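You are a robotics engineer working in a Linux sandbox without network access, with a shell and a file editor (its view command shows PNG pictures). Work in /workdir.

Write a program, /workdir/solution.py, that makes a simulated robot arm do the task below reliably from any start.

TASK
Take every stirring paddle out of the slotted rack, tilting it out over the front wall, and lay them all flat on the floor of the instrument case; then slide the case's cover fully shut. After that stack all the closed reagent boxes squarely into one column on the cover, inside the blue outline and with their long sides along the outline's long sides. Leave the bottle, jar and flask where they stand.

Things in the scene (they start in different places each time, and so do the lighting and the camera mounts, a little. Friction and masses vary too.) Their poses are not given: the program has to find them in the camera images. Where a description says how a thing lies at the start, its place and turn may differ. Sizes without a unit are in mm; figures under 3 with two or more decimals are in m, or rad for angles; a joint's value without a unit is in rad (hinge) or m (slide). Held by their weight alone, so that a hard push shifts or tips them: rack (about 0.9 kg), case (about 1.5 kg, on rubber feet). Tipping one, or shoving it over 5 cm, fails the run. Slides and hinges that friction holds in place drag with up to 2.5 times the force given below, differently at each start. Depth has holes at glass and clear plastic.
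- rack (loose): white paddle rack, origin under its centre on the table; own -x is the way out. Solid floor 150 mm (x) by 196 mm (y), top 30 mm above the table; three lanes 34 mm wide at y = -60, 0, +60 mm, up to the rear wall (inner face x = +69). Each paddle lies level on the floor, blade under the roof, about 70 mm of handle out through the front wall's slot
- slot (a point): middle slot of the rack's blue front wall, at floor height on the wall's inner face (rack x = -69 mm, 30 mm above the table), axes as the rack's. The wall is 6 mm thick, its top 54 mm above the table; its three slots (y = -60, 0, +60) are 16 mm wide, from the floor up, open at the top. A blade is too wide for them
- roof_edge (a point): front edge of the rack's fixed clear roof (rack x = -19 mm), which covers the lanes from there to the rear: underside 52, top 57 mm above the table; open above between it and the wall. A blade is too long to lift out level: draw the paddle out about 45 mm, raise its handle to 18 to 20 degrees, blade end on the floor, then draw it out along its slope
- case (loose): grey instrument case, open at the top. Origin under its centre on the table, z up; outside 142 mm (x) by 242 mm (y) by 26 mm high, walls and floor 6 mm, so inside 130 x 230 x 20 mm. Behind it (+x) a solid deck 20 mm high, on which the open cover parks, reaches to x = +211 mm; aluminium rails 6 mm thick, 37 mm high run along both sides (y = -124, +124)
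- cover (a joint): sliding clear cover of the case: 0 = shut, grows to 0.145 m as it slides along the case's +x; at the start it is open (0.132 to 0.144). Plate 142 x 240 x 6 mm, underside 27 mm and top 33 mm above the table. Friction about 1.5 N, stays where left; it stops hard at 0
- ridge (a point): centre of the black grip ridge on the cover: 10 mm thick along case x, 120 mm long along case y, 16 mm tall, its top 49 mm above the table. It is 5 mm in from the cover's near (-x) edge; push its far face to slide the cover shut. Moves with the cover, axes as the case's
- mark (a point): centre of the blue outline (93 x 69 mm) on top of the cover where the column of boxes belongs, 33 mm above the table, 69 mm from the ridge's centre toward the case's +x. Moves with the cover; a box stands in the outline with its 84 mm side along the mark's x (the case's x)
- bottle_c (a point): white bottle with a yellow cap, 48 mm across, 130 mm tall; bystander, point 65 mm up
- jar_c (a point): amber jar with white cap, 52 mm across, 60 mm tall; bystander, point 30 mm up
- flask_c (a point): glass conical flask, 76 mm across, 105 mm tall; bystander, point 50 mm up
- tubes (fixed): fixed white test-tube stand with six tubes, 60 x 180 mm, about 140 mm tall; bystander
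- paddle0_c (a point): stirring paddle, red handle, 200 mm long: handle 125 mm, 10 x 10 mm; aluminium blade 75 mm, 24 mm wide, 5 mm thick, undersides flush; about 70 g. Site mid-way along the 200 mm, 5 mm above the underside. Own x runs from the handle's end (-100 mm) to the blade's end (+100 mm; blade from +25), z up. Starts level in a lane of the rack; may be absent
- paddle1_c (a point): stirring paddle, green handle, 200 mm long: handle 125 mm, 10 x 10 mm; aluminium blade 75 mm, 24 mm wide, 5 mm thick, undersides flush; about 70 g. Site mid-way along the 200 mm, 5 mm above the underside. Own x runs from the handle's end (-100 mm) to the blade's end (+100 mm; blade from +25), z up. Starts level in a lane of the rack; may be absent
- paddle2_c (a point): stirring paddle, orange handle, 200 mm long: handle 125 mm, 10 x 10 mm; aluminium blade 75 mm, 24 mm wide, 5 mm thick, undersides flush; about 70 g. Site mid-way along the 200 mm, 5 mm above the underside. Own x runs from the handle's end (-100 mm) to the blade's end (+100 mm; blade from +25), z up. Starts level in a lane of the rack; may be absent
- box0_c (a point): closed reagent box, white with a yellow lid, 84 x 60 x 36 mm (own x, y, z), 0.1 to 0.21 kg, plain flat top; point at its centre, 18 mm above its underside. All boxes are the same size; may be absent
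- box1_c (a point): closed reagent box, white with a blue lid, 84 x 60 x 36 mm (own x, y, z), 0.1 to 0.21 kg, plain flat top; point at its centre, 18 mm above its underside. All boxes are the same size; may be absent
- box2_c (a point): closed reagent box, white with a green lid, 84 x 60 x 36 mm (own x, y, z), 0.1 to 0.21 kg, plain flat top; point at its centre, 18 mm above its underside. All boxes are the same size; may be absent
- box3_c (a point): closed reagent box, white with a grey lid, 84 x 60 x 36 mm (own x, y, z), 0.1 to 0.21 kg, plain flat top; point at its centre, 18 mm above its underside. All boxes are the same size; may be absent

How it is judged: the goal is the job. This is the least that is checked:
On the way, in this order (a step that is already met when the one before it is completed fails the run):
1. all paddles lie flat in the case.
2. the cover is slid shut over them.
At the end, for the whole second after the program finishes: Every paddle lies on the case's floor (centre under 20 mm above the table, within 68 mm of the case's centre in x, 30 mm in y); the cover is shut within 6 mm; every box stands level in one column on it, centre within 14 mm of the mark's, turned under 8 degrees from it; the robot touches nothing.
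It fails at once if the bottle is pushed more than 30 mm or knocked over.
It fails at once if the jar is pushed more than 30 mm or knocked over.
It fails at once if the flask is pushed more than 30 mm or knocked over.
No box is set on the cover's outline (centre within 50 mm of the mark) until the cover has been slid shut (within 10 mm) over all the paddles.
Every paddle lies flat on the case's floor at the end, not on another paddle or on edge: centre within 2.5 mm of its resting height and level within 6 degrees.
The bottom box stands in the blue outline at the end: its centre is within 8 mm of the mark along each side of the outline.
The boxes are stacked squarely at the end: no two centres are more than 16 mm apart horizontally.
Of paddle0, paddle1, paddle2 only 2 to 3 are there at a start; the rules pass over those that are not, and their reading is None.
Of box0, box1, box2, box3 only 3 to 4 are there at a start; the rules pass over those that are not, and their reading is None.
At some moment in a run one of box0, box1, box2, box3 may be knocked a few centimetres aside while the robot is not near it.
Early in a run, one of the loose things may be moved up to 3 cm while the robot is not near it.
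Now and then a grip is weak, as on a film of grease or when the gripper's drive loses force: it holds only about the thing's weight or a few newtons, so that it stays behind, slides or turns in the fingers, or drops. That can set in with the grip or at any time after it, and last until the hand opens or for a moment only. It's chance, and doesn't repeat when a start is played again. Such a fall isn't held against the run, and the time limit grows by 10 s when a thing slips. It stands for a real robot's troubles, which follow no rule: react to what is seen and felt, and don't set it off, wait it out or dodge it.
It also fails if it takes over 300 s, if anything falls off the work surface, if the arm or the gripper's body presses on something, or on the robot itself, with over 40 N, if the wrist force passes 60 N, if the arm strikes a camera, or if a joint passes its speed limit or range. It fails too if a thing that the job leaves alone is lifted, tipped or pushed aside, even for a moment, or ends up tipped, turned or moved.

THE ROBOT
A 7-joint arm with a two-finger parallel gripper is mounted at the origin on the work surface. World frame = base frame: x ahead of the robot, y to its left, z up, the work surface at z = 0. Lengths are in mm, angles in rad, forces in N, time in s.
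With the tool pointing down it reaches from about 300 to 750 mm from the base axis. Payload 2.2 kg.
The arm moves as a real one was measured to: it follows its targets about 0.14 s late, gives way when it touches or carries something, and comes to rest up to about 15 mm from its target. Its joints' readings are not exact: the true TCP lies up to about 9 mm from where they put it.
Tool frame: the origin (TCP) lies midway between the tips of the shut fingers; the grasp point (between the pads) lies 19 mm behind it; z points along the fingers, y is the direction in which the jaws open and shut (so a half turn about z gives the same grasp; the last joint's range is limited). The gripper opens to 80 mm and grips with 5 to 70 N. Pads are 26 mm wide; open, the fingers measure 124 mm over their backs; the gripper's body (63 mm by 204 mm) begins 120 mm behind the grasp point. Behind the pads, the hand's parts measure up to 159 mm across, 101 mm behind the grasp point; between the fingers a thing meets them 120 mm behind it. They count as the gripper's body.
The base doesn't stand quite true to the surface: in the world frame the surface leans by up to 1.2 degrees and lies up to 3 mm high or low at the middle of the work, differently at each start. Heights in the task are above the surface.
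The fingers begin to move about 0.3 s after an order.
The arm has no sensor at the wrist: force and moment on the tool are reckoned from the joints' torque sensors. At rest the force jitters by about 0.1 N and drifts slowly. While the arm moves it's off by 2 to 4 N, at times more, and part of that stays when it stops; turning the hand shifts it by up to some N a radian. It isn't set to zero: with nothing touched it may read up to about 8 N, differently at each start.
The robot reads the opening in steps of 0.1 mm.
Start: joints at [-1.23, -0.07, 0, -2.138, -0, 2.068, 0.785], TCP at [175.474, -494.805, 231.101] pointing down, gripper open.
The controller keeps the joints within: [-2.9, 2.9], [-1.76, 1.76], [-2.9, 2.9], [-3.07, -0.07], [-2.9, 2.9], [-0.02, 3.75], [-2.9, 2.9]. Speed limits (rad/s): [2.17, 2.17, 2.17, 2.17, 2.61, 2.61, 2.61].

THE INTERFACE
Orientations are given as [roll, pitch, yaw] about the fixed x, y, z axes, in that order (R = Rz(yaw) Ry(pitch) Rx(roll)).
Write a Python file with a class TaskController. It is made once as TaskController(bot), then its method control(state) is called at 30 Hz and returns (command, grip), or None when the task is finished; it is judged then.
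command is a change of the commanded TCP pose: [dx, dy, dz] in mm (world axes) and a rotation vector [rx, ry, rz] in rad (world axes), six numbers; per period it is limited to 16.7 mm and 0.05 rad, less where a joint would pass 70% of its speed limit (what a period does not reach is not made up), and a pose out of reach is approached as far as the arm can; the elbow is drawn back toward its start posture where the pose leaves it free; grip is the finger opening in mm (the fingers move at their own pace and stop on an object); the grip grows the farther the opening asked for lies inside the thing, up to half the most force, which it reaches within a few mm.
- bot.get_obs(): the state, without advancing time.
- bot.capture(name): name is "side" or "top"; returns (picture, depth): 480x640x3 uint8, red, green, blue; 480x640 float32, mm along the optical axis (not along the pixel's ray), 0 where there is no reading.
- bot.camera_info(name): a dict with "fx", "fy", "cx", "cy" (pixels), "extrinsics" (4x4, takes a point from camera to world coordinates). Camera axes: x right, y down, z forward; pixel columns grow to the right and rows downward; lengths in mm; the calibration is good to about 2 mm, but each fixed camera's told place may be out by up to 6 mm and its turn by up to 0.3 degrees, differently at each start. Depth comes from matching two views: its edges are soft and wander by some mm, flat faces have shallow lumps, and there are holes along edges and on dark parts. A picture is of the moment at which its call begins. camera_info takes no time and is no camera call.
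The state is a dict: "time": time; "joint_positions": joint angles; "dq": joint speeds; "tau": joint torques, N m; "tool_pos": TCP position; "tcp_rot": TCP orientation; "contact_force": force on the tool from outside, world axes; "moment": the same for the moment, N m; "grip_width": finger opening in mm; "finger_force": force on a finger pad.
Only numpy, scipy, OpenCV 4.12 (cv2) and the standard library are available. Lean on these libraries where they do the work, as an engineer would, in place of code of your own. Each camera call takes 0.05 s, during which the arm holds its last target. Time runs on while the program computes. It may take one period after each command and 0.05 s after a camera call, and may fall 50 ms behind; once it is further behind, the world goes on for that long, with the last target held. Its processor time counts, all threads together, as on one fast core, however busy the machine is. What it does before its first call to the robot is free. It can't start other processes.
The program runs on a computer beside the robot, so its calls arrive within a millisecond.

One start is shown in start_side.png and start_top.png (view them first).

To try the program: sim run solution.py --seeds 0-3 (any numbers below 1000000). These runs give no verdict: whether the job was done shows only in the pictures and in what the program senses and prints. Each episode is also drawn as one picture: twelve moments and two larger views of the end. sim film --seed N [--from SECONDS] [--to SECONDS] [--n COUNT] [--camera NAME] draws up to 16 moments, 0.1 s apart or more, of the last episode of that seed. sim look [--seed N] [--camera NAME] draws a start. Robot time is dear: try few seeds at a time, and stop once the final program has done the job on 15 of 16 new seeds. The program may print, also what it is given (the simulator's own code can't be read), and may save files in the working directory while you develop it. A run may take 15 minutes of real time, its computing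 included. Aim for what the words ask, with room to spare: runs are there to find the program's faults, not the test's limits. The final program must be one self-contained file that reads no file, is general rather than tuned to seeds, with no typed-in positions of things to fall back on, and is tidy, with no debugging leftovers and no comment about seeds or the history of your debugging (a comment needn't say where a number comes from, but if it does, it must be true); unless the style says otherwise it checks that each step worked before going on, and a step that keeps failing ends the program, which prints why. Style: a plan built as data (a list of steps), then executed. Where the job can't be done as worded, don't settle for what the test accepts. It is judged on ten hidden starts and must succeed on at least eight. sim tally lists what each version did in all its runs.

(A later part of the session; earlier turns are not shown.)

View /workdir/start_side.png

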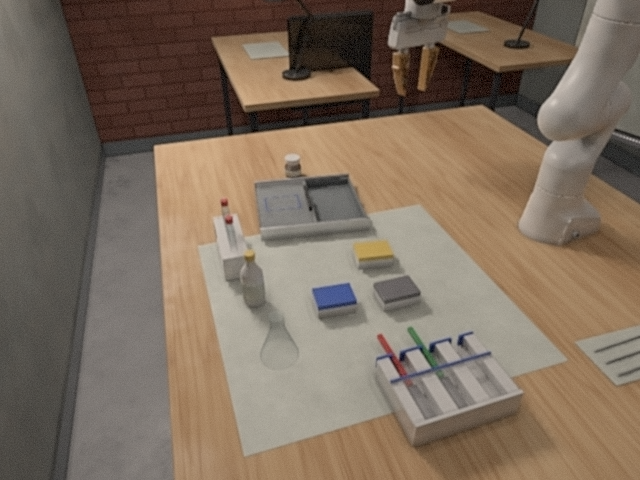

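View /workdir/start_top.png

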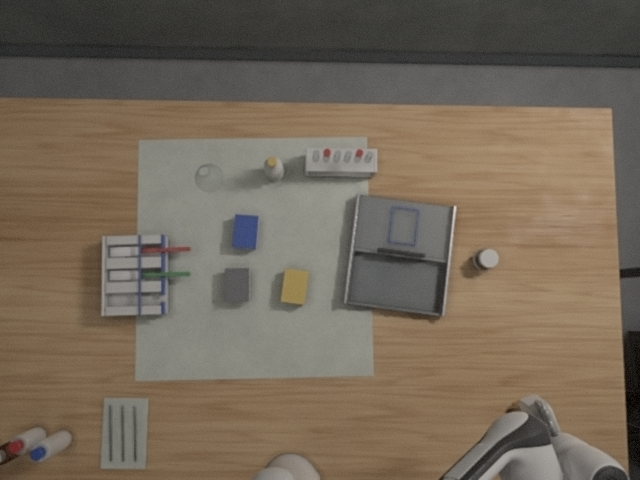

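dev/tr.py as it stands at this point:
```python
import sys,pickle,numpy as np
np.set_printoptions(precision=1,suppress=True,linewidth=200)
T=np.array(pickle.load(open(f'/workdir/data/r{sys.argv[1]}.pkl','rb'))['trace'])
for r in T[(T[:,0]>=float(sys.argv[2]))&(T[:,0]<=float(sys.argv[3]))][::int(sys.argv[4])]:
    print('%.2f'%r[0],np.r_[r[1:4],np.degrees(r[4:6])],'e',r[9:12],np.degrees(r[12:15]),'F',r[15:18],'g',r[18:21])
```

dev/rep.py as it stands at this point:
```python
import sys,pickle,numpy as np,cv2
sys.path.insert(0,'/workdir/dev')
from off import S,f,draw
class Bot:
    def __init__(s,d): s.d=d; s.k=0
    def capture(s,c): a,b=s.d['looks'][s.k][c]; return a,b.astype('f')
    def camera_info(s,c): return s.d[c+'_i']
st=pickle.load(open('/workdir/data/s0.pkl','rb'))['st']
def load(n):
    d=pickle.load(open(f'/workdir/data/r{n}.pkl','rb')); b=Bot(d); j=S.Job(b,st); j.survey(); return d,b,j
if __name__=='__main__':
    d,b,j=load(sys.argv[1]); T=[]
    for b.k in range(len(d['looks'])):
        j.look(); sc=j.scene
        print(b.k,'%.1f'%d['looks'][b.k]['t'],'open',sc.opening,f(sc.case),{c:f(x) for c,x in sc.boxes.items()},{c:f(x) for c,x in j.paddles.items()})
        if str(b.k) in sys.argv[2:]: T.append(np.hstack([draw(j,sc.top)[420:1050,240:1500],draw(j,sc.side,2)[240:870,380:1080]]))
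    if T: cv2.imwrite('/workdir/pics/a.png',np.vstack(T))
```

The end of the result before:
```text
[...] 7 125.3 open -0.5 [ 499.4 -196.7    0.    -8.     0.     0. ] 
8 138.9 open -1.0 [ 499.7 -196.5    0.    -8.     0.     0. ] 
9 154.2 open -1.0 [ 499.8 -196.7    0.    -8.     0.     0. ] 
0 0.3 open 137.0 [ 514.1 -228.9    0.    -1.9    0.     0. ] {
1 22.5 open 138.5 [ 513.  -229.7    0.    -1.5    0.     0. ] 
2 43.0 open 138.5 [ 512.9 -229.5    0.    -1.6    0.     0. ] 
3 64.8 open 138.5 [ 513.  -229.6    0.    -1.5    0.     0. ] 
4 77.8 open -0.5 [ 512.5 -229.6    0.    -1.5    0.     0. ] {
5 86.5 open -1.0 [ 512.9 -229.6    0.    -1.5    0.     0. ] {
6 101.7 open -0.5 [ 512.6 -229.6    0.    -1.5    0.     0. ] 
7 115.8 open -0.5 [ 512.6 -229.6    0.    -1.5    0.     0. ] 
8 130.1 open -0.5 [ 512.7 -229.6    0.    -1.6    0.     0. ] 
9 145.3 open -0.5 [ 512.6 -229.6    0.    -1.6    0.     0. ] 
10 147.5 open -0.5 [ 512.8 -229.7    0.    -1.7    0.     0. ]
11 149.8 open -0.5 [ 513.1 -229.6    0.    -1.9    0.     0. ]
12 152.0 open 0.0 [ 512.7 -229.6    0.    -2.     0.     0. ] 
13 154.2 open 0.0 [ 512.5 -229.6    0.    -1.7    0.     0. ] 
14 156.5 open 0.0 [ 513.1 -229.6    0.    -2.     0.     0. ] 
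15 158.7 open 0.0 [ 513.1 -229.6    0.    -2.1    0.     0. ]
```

```bash
cd /workdir; cat > dev/inj.py <<'E'
_tk=Arm.tick
def _tk2(a):
    t=a.state['time']
    if a.holding and getattr(a,'t0',None) is None: a.t0=t; a.inj=_INJ.pop(0) if _INJ else None; a.fired=None
    if not a.holding: a.t0=None
    for c,g in _tk(a):
        if a.t0 is not None and a.inj is not None:
            if a.fired is None and (a.inj(a) if callable(a.inj) else t-a.t0>a.inj): a.fired=t; print('   INJECT %.1f'%t,a.target[:3])
            if a.fired and t-a.fired<.6: g=(a.holding or 0)+5
        yield c,g
Arm.tick=_tk2
_pl=Job.plan
def _pl2(j):
    global _J; _J=j
    return [s for s in _pl(j) if any(k in s.name for k in _KEEP)]
Job.plan=_pl2
E
cat dev/inj.py > dev/tA.py; cat >> dev/tA.py <<'E'
_KEEP=('calib','stow')
import random as _r
_sv=Job.survey
def _sv2(j):
    global _INJ
    _sv(j)
    _INJ=[1.2,3.0,None,5.2,None,6.6,None] if j.top.position[0]>410 else [6.9,None,7.2,None,4.4,None,None]
Job.survey=_sv2
_INJ=[]
E
cd /workdir; cat solution.py dev/hooks.py dev/tA.py > dev/dbg.py; sim run dev/dbg.py --seeds 5,7
```

```text
seed 5: ran (155.52 s, 3.02 s of it while the program computed)
  peaks (forces smoothed over 0.04 s; joint_speed as a share of its limit): {'wrist_N': 27.73, 'joint_speed': 0.65}
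  printed:
       look 0.3 open 132.0 case [ 500.  -196.4   -8.2] rack [587.9 355.5  79.1] red:rack66/-0 green:rack66/-0 orange:rack62/-0
      11.0 s  calibrate at the case: done
       look 22.3 open 132.0 case [ 499.9 -196.9   -8. ] rack [587.8 355.5  79.1] red:rack67/-0 green:rack66/-0 orange:rack61/-0
      22.3 s  calibrate at the rack: done
       INJECT 29.7 [626.  214.3  58.6]
      30.9 s  stow the red paddle: it slipped out of the fingers
       look 34.4 open 132.0 case [ 500.  -196.8   -8.1] rack [588.  355.5  79.2] red:rack37/-0 green:rack66/-0 orange:rack61/-0
      41.4 s  stow the red paddle: it slipped out of the fingers
       look 44.9 open 132.0 case [ 499.9 -196.    -8.4] rack [588.1 355.6  79.2] red:rack37/-0 green:rack66/-0 orange:rack61/-0
       slide -3.0
       slide -4.0
       set_down dh -0.1 exy [ 1.3 -0.7] w 5.9 ff 37.8
       look 64.9 open 132.0 case [ 499.9 -196.6   -8.1] rack [588.2 355.5  79.2] red:[ 2.   0.3  0.  -0.3 -0. ] green:rack66/-0 orange:rack62/-0
      64.9 s  stow the red paddle: done
       slide -2.0
       slide -3.0
       INJECT 77.6 [554.4 158.9 109.6]
      78.7 s  stow the green paddle: it slipped out of the fingers
       look 82.2 open 132.0 case [ 499.9 -196.5   -8.2] rack [588.1 355.5  79.3] red:[ 1.6  0.6 -0.  -0.1 -0. ] green:[424.5  -4.1  31.4  -3.3 -22.8] orange:rack62/-0
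       set_down dh -0.3 exy [ 1.2 -0.7] w 5.9 ff 37.8
       look 98.3 open 132.0 case [ 499.9 -196.5   -8.2] rack [588.  355.5  79.3] red:[ 1.2  0.5  0.  -0.3 -0. ] green:[ 1.   0.5  0.  -0.2 -0. ] orange:rack62/-0
      98.3 s  stow the green paddle: done
       slide -2.0
       slide -3.0
       INJECT 111.4 [473.2 -71.9  93.8]
     112.5 s  stow the orange paddle: it slipped out of the fingers
       look 116.1 open 132.0 case [ 499.9 -196.7   -8.1] rack [588.5 355.3  79.1] red:[ 1.6  0.7  0.  -0.1 -0. ] green:[ 1.1  0.8  0.   0.2 -0. ] orange:[ 70.7  14.3  23.8  -0.7 -11.9]
     121.0 s  stow the orange paddle: the fingers landed on something
       look 124.6 open 132.0 case [ 499.9 -196.1   -8.3] rack [588.4 355.4  79.1] red:[ 0.9  0.6  0.   0.1 -0. ] green:[ 0.3  0.5  0.   0.2 -0. ] orange:[ 70.6  13.8  24.6  -1.  -11.9]
     129.5 s  stow the orange paddle: the fingers landed on something
       look 133.1 open 132.0 case [ 499.9 -196.6   -8.1] rack [588.8 355.4  79.2] red:[ 1.1  0.5  0.  -0.1 -0. ] green:[ 1.2  0.4  0.  -0.1 -0. ] orange:[ 70.3  13.3  24.9  -1.5 -12.9]
     138.1 s  stow the orange paddle: the fingers landed on something
       look 141.7 open 132.5 case [ 499.4 -196.9   -8. ] rack [589.  355.4  79. ] red:[ 1.4  0.   0.  -0.3 -0. ] green:[ 1.9  0.1  0.  -0.1 -0. ] orange:[ 71.2  13.1  24.6  -1.3 -12.4]
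     150.0 s  stow the orange paddle: the hand met something
       look 153.6 open 129.5 case [ 521.9 -204.3   -7.4] rack [588.2 355.6  79.4] red:[ 2.2  2.8  0.  -0.5 -0. ] green:[ 1.4  2.7  0.  -0.4 -0. ] orange:[ 74.2  27.7  23.8   0.4 -12.4]
     153.6 s  giving up: 'stow the orange paddle' failed 5 times, last because the hand met something
    anchors {'case': (array([ 501. , -153.4,   58.9]), array([ 0.5, -2.7,  5.9])), 'rack': (array([555. , 372.3,  84.1]), array([ 4.7, -6. ,  6.3]))}
    weak at 30.1 (1.6 after grip) for 0.8 f 0.0 holding 10 h 67
    weak at 40.7 (0.1 after grip) for 0.7 f 2.5 holding 10 h 32
    weak at 77.9 (5.5 after grip) for 0.8 f 0.0 holding 10 h 123
    weak at 111.7 (6.9 after grip) for 0.8 f 0.0 holding 10 h 79
    q range [-1.2 -0.8 -0.4 -2.9 -0.5  1.6 -1.7] [ 0.7  0.8  0.4 -1.1  0.8  2.6  0.8]
    id 42279
seed 7: ran (131.51 s, 2.08 s of it while the program computed)
  peaks (forces smoothed over 0.04 s; joint_speed as a share of its limit): {'wrist_N': 9.79, 'joint_speed': 0.61}
  printed:
       look 0.3 open 141.0 case [ 439.8 -272.8    5.3] rack [507.1 380.5  79.8] red:rack63/-0 green:rack62/-3 orange:rack64/-0
      10.9 s  calibrate at the case: done
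       look 22.7 open 141.0 case [ 440.  -273.3    5.6] rack [507.1 380.7  79.9] red:rack63/-0 green:rack62/-3 orange:rack66/-0
      22.7 s  calibrate at the rack: done
       INJECT 30.2 [549.5 242.8  53.7]
      31.3 s  stow the red paddle: it slipped out of the fingers
       look 34.9 open 141.0 case [ 439.9 -273.2    5.5] rack [507.5 380.7  79.8] red:rack34/-0 green:rack62/-0 orange:rack65/-0
       slide -2.0
       INJECT 44.2 [543.9 213.3  88.2]
      45.3 s  stow the red paddle: it slipped out of the fingers
       look 48.8 open 141.0 case [ 440.  -272.9    5.4] rack [507.5 380.6  79.8] red:[ 535.5 -130.7   54.5  -16.7    8.2] green:rack61/-3 orange:rack64/-0
       set_down dh 0.3 exy [ 0.4 -0.2] w 7.6 ff 40.7
       look 64.7 open 141.0 case [ 439.8 -272.8    5.4] rack [506.8 380.7  79.9] red:[ 2.2  1.   0.  -1.2 -0. ] green:rack62/-0 orange:rack65/-0
      64.7 s  stow the red paddle: done
      71.9 s  stow the green paddle: it slipped out of the fingers
       look 75.4 open 141.0 case [ 439.8 -272.8    5.4] rack [507.2 380.7  79.9] red:[ 1.9  1.2  0.  -1.  -0. ] green:rack60/-4 orange:rack64/-0
       slide 0.0
       slide -1.0
       set_down dh -0.3 exy [ 1.  -0.7] w 5.9 ff 38.4
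       look 96.4 open 141.0 case [ 439.8 -272.7    5.3] rack [506.7 380.8  80. ] red:[ 2.1  1.  -0.  -1.1 -0. ] green:[ 1.6  1.4 -0.  -0.3 -0. ] orange:rack65/-0
      96.4 s  stow the green paddle: done
       slide -1.0
       slide -2.0
       INJECT 109.3 [430.9 -79.2  94.6]
     110.4 s  stow the orange paddle: it slipped out of the fingers
       look 114.2 open 141.0 case [ 439.9 -273.2    5.6] rack [506.7 380.8  79.9] red:[ 2.7  1.3  0.  -1.  -0. ] green:[ 1.5  1.7  0.  -0.2 -0. ] orange:[161.4 -23.   32.4  -1.4   0.8]
       set_down dh -0.2 exy [ 1.3 -0.7] w 5.9 ff 38.0
       look 129.6 open 141.0 case [ 439.8 -273.1    5.5] rack [506.3 380.8  80.1] red:[ 2.7  1.   0.  -1.2 -0. ] green:[ 2.2  1.8  0.  -0.  -0. ] orange:[-1.1  0.2  0.  -0.7 -0. ]
     129.6 s  stow the orange paddle: done
     129.6 s  the job is done
    anchors {'case': (array([ 435.2, -232.7,   66.1]), array([-2.8, -0.2, -0.9])), 'rack': (array([468.6, 392.2,  84.1]), array([ 8.2, -0. ,  0.3]))}
    weak at 30.5 (1.6 after grip) for 0.8 f 0.0 holding 10 h 62
    weak at 44.5 (3.4 after grip) for 0.7 f 0.0 holding 10 h 92
    weak at 71.0 (0.1 after grip) for 0.8 f 2.8 holding 10 h 26
    weak at 109.6 (7.0 after grip) for 0.8 f 0.0 holding 10 h 81
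    q range [-1.2 -0.9 -0.5 -2.9 -0.5  1.7 -1.8] [ 0.7  0.6  0.5 -1.5  0.5  2.6  0.9]
    id 39474
seed 5 drawn, picture: /workdir/pics/film_21_5.png
seed 7 drawn, picture: /workdir/pics/film_21_7.png
2 run
```

```bash
cd /workdir; python3 dev/tr.py 42279 119 121.3 4|cut -c1-125;echo; python3 dev/tr.py 42279 145 150.3 5|cut -c1-125; echo; python3 dev/tr.py 42279 39.5 41.5 3|cut -c1-125; python3 dev/rep.py 42279 5 7 >/dev/null; cp pics/a.png pics/b.png;  python3 dev/rep.py 39474 3 7 >/dev/null; python3 -c "
import cv2,numpy as np; cv2.imwrite('pics/a.png',np.vstack([cv2.imread('pics/b.png'),cv2.imread('pics/a.png')[:630]]))"
```

View /workdir/pics/a.png

```text
119.00 [ 451.  -190.7  125.7   80.8  -11.9] e [-2.7  1.6 -3.1] [-0.3 -0.2 -0.9] F [ 1.9 -8.1  0.7] g [28. 28.  0.]
119.13 [ 451.  -190.7  100.4   80.8  -11.9] e [ 0.3  0.3 -9.4] [-0.2  0.3  0.2] F [ -0.6 -11.5  -0.3] g [28. 28.  0.]
119.27 [ 451.  -190.7   77.4   80.8  -11.9] e [ 2.3 -4.2 -9.9] [-0.1  0.4  0.3] F [-0.6 -8.6  0.6] g [28. 28.  0.]
119.40 [ 451.  -190.7   64.8   80.8  -11.9] e [ 2.6 -3.8 -1.1] [-0.  -0.1  0. ] F [ 0.7 -8.9 -1.7] g [28. 28.  0.]
119.53 [ 451.  -190.7   62.3   80.8  -11.9] e [ 4.8 -0.8 10.9] [ 0.1 -0.8 -0. ] F [  0.4 -10.3  -2. ] g [28. 28.  0.]
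119.67 [ 451.  -190.7   62.3   80.8  -11.9] e [ 1.8  1.5 10.6] [ 0.1 -0.6  0. ] F [-1.7 -9.  -1.9] g [28. 28.  0.]
119.80 [ 451.  -190.7   61.3   80.8  -11.9] e [-4.9  3.3  2.8] [ 0.3  0.3 -0. ] F [  1.4 -10.8  -1. ] g [28. 28.  0.]
119.93 [ 451.  -190.7   57.    80.8  -11.9] e [-5.   1.4 -2. ] [-0.1  0.4 -0.1] F [  0.4 -10.8  -1.5] g [28. 28.  0.]
120.07 [ 451.  -190.7   49.3   80.8  -11.9] e [-1.6 -0.3 -3.8] [-0.4  0.1 -0.1] F [  1.8 -10.7  -2.9] g [28. 28.  0.]
120.20 [ 451.  -190.7   41.1   80.8  -11.9] e [ 1.7 -1.2 -5.8] [-0.2  0.   0.1] F [ 0.2 -9.6 -0.9] g [28. 28.  0.]
120.33 [ 451.  -190.7   35.1   80.8  -11.9] e [ 1.7 -1.5 -4.2] [0.1 0.  0.1] F [-0.6 -9.5 -2.6] g [28. 28.  0.]
120.47 [ 451.  -190.7   31.6   80.8  -11.9] e [ 2.8 -1.7  1.5] [ 0.  -0.2  0. ] F [ 2.2 -9.3 -3.1] g [28.  28.   0.1]
120.60 [ 451.  -190.7   28.9   80.8  -11.9] e [ 5.1 -1.7  3.2] [-0.2 -0.5 -0. ] F [-3.  -9.  -1.2] g [28. 28.  1.]
120.73 [ 451.  -190.7   26.3   80.8  -11.9] e [ 4.5 -1.7  0.3] [-0.3 -0.4 -0. ] F [-4.7 -8.7 -0.8] g [28.  28.1  1.9]
120.87 [ 451.  -190.7   23.6   80.8  -11.9] e [ 4.4 -1.6 -1.7] [-0.3 -0.3 -0. ] F [-6.2 -7.6  2.4] g [28.  28.1  2.8]
121.00 [ 446.9 -189.1   27.2   80.8  -11.9] e [ 0. -0.  0.] [-0.4 -0.3 -0. ] F [-8.4 -8.   6.7] g [42.1 28.1  4. ]
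121.13 [ 446.9 -189.1   27.2   80.8  -11.9] e [0.7 0.  0.5] [-0.5 -0.3  0.1] F [-3.5 -8.6  2.7] g [42.1 28.1  2.1]
121.27 [ 446.9 -189.1   27.2   80.8  -11.9] e [ 0.4 -0.1  0.8] [-0.4 -0.2  0.1] F [-5.1 -9.9  3.9] g [42.1 28.1  2.9]

145.03 [ 451.  -190.4   65.1   80.3  -12.4] e [ 2.7 -3.4 -0.9] [ 0.  -0.1  0. ] F [ 1.8 -9.6 -2.5] g [28. 28.  0.]
145.19 [ 451.  -190.4   62.6   80.3  -12.4] e [ 4.6 -0.8 12.3] [-0.  -0.8 -0. ] F [  0.3 -10.6  -1.7] g [28. 28.  0.]
145.36 [ 451.  -190.4   62.4   80.3  -12.4] e [-2.3  3.   6.5] [ 0.2 -0.1  0. ] F [  0.9 -10.5  -2.2] g [28. 28.  0.]
145.53 [ 451.  -190.4   58.8   80.3  -12.4] e [-4.9  1.9 -1.3] [ 0.   0.4 -0.1] F [ 0.8 -9.8 -1.1] g [28. 28.  0.]
145.69 [ 451.  -190.4   49.6   80.3  -12.4] e [-1.4 -0.3 -3.9] [-0.3  0.1 -0.1] F [  1.1 -10.5  -1.4] g [28. 28.  0.]
145.86 [ 451.  -190.4   39.7   80.3  -12.4] e [ 1.9 -1.1 -5.9] [-0.   0.   0.1] F [  1.1 -12.7   0.2] g [28. 28.  0.]
146.03 [ 451.  -190.4   33.4   80.3  -12.4] e [ 2.  -1.7 -1.3] [ 0.  -0.   0.1] F [ 1.1 -8.3 -0.3] g [28. 28.  0.]
146.19 [ 451.  -190.4   29.9   80.3  -12.4] e [ 4.6 -1.8  3.6] [-0.1 -0.5 -0. ] F [-1.5 -9.4  1.6] g [28.  28.   1.2]
146.36 [ 451.  -190.4   26.6   80.3  -12.4] e [ 4.3 -1.7  0.2] [-0.3 -0.4 -0. ] F [-2.2 -8.3  0.6] g [28.  28.1  1.9]
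146.53 [ 451.  -190.4   23.2   80.3  -12.4] e [ 4.2 -1.6 -2.3] [-0.3 -0.3 -0. ] F [-5.3 -8.6  4.5] g [28.  28.1  2.9]
146.69 [ 451.  -190.4   20.    80.3  -12.4] e [ 4.  -1.5 -4.5] [-0.3 -0.2 -0.1] F [-8.  -8.7  7.2] g [28.  28.1  4.2]
146.86 [ 451.  -190.4   18.    80.3  -12.4] e [ 4.3 -1.3 -3.8] [-0.3 -0.3 -0.1] F [-9.8 -8.   6.8] g [28.  28.1  5.1]
147.03 [ 451.  -190.4   17.6   80.3  -12.4] e [ 4.5 -1.2 -0.1] [-0.2 -0.4 -0.1] F [-11.5  -8.9   8. ] g [28.  28.2  5.7]
147.19 [ 451.  -190.4   17.6   80.3  -12.4] e [ 4.4 -1.1  0.7] [-0.3 -0.3 -0. ] F [-13.5  -8.7   8.8] g [28.  28.2  6.6]
147.36 [ 451.  -190.4   17.6   80.3  -12.4] e [ 4.3 -1.1  0.7] [-0.3 -0.3  0. ] F [-15.   -9.9   8.6] g [28.  28.2  7.1]
147.53 [ 451.  -190.4   17.6   80.3  -12.4] e [ 2.1 -0.9  0.5] [-0.2 -0.  -0. ] F [-12.7  -7.7   7.5] g [28.  28.2  6.2]
147.69 [ 451.  -190.4   17.6   80.3  -12.4] e [-1.4 -0.7  0.4] [-0.   0.3 -0.2] F [-10.2  -8.5   7.1] g [28.  28.2  6.1]
147.86 [ 451.  -190.4   17.6   80.3  -12.4] e [-1.5 -0.6  0.4] [-0.1  0.3 -0.1] F [-10.7  -7.5   7.7] g [28.  28.2  6.2]
148.03 [ 451.  -190.4   17.6   80.3  -12.4] e [-1.5 -0.6  0.4] [-0.1  0.3 -0.1] F [-10.4  -7.3   7.3] g [28.  28.2  6. ]
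148.19 [ 451.  -190.4   17.6   80.3  -12.4] e [-1.4 -0.6  0.5] [-0.1  0.3 -0.2] F [-10.2  -6.6   7.5] g [28.  28.2  5.5]
148.36 [ 451.  -190.4   17.6   80.3  -12.4] e [-1.3 -0.6  0.5] [-0.   0.2 -0.1] F [-9.6 -7.4  6.8] g [28.  28.1  5.3]
148.53 [ 451.  -190.4   17.6   80.3  -12.4] e [-1.3 -0.5  0.4] [-0.   0.1 -0.1] F [-9.7 -6.8  5.8] g [28.  28.1  5. ]
148.69 [ 451.  -190.4   17.6   80.3  -12.4] e [-1.2 -0.5  0.4] [-0.   0.1 -0. ] F [-8.9 -6.6  5.8] g [ 0.  28.1  4.8]
148.86 [ 451.  -190.4   17.6   80.3  -12.4] e [-1.2 -0.5  0.4] [-0.   0.1 -0. ] F [-8.6 -6.5  5.4] g [ 0.  28.1  4.5]
149.03 [ 451.  -190.4   17.6   80.3  -12.4] e [ 1.4 -0.9  0.8] [-0.2 -0.3 -0.1] F [-13.9  -5.8  12.9] g [ 0.  22.   7.8]
149.19 [ 451.  -190.4   17.6   80.3  -12.4] e [ 3.  -0.5  0.6] [-0.4 -0.5 -0.1] F [-9.  -6.5  4.1] g [ 0.  12.4 34.9]
149.36 [ 451.  -190.4   17.8   80.3  -12.4] e [-1.6  1.   0.6] [ 0.2  0.1 -0.1] F [-10.9  -7.5   5. ] g [ 0.  12.4 34.9]
149.53 [ 451.  -190.4   21.3   80.3  -12.4] e [-1.6  1.1  1. ] [ 0.2  0.2 -0.1] F [-10.7  -7.    4.2] g [ 0.  12.4 34.9]
149.69 [ 451.  -190.4   30.6   80.3  -12.4] e [-1.6  1.   5.7] [0.2 0.1 0. ] F [-10.4  -7.2   2.5] g [ 0.  12.4 35. ]
149.86 [ 451.  -190.4   41.4   80.3  -12.4] e [-2.4  1.3 14.4] [ 0.3 -0.   0.1] F [-5.5 -8.1 -8.1] g [ 0.  12.4 35. ]
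150.03 [ 454.8 -192.3   23.7   80.3  -12.4] e [-1.1  0.5 -6.6] [ 0.  -0.1  0.1] F [-3.7 -8.  -8.9] g [26.4 12.4 35. ]
150.19 [ 454.8 -192.3   23.7   80.3  -12.4] e [-4.8  3.7 -0.9] [0.8 0.5 0.3] F [-1.3 -9.6 -5. ] g [26.4 12.3 35. ]

39.50 [625.  207.6  32.6  78.8   0. ] e [-0.1 -0.2  1.4] [-0.  -0.1  0. ] F [ 1.4 -8.1 -1.1] g [28. 28.  0.]
39.60 [625.  207.6  32.2  78.8   0. ] e [-0.1 -0.2  1.3] [-0.  -0.1  0. ] F [ 0.4 -8.6 -0.1] g [28. 28.  0.]
39.70 [625.  207.6  32.2  78.8   0. ] e [-0.3 -0.3  0.7] [-0. -0.  0.] F [ 0.5 -8.9  0. ] g [28. 28.  0.]
39.80 [625.  207.6  32.2  78.8   0. ] e [-0.4 -0.4  0.5] [-0. -0.  0.] F [ 0.2 -8.6  0.3] g [28. 28.  0.]
39.90 [625.  207.6  32.2  78.8   0. ] e [-0.4 -0.3  0.5] [-0. -0.  0.] F [ 0.2 -8.7  0.2] g [28. 28.  0.]
40.00 [625.  207.6  32.2  78.8   0. ] e [-0.4 -0.3  0.5] [-0. -0.  0.] F [ 0.2 -8.8  0.3] g [ 0. 28.  0.]
40.10 [625.  207.6  32.2  78.8   0. ] e [-0.4 -0.3  0.5] [-0.  0.  0.] F [ 0.1 -9.   0.3] g [ 0. 28.  0.]
40.20 [625.  207.6  32.2  78.8   0. ] e [-0.4 -0.2  0.5] [-0.  0.  0.] F [ 0.3 -8.9  0.4] g [ 0. 28.  0.]
40.30 [625.  207.6  32.2  78.8   0. ] e [-0.4 -0.2  0.5] [-0.  0.  0.] F [ 0.1 -8.9  0.5] g [ 0.  24.6  0. ]
40.40 [625.  207.6  32.2  78.8   0. ] e [-0.4 -0.2  0.5] [-0.  0.  0.] F [ 0.1 -9.1  0.8] g [ 0.  15.6  0. ]
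40.50 [625.  207.6  32.2  78.8   0. ] e [-0.4 -0.2  0.5] [-0.  0.  0.] F [ 0.9 -9.   0.2] g [ 0.   7.6 35. ]
40.60 [625.  207.6  32.2  78.8   0. ] e [-0.4 -0.2  0.5] [-0.  0.  0.] F [ 0.6 -8.8  0.2] g [ 0.   7.6 35. ]
40.70 [625.  207.6  32.3  78.8   0. ] e [-0.4 -0.2  0.5] [-0.  0.  0.] F [ 0.6 -8.7  0.5] g [0.  9.3 3.8]
40.80 [625.  207.7  33.1  78.8   0.3] e [-0.5 -0.2  0.6] [-0.  0. -0.] F [ 0.7 -8.7  0.6] g [0.  9.6 2.5]
40.90 [625.  207.8  35.   78.8   0.9] e [-0.4 -0.1  1. ] [-0.1  0.1 -0. ] F [ 0.  -8.6  1.2] g [0.  9.6 2.5]
41.00 [625.1 207.9  38.1  78.8   1.9] e [-0.3 -0.1  2.6] [-0.2  0.3 -0. ] F [ 1.3 -9.7  1.6] g [0.  9.6 2.5]
41.10 [625.1 208.1  41.5  78.8   3. ] e [ 1.5 -0.1  4.6] [-0.4  0.2 -0. ] F [ 2.7 -8.7  0.7] g [0.  9.6 2.5]
41.20 [625.1 208.3  45.   78.8   4.2] e [ 2.9 -0.3  4. ] [-0.3 -0.1 -0.1] F [ 2.4 -7.8 -0.9] g [0.  9.6 2.5]
41.30 [625.2 208.5  48.5  78.8   5.3] e [ 1.7 -1.1  0.7] [-0.2 -0.  -0.1] F [ 1.6 -9.1 -0.6] g [0.  9.  2.5]
41.40 [624.4 209.9  49.5  78.8   6.1] e [0. 0. 0.] [-1.3  0.3 -0. ] F [ 0.5 -7.7  0.2] g [16.4  2.4  0. ]
41.50 [624.4 209.9  49.5  78.8   6.1] e [ 1.  -0.1 -3.4] [-0.2  0.1 -0. ] F [ 2.  -8.1  0. ] g [16.4  0.5  0. ]
```

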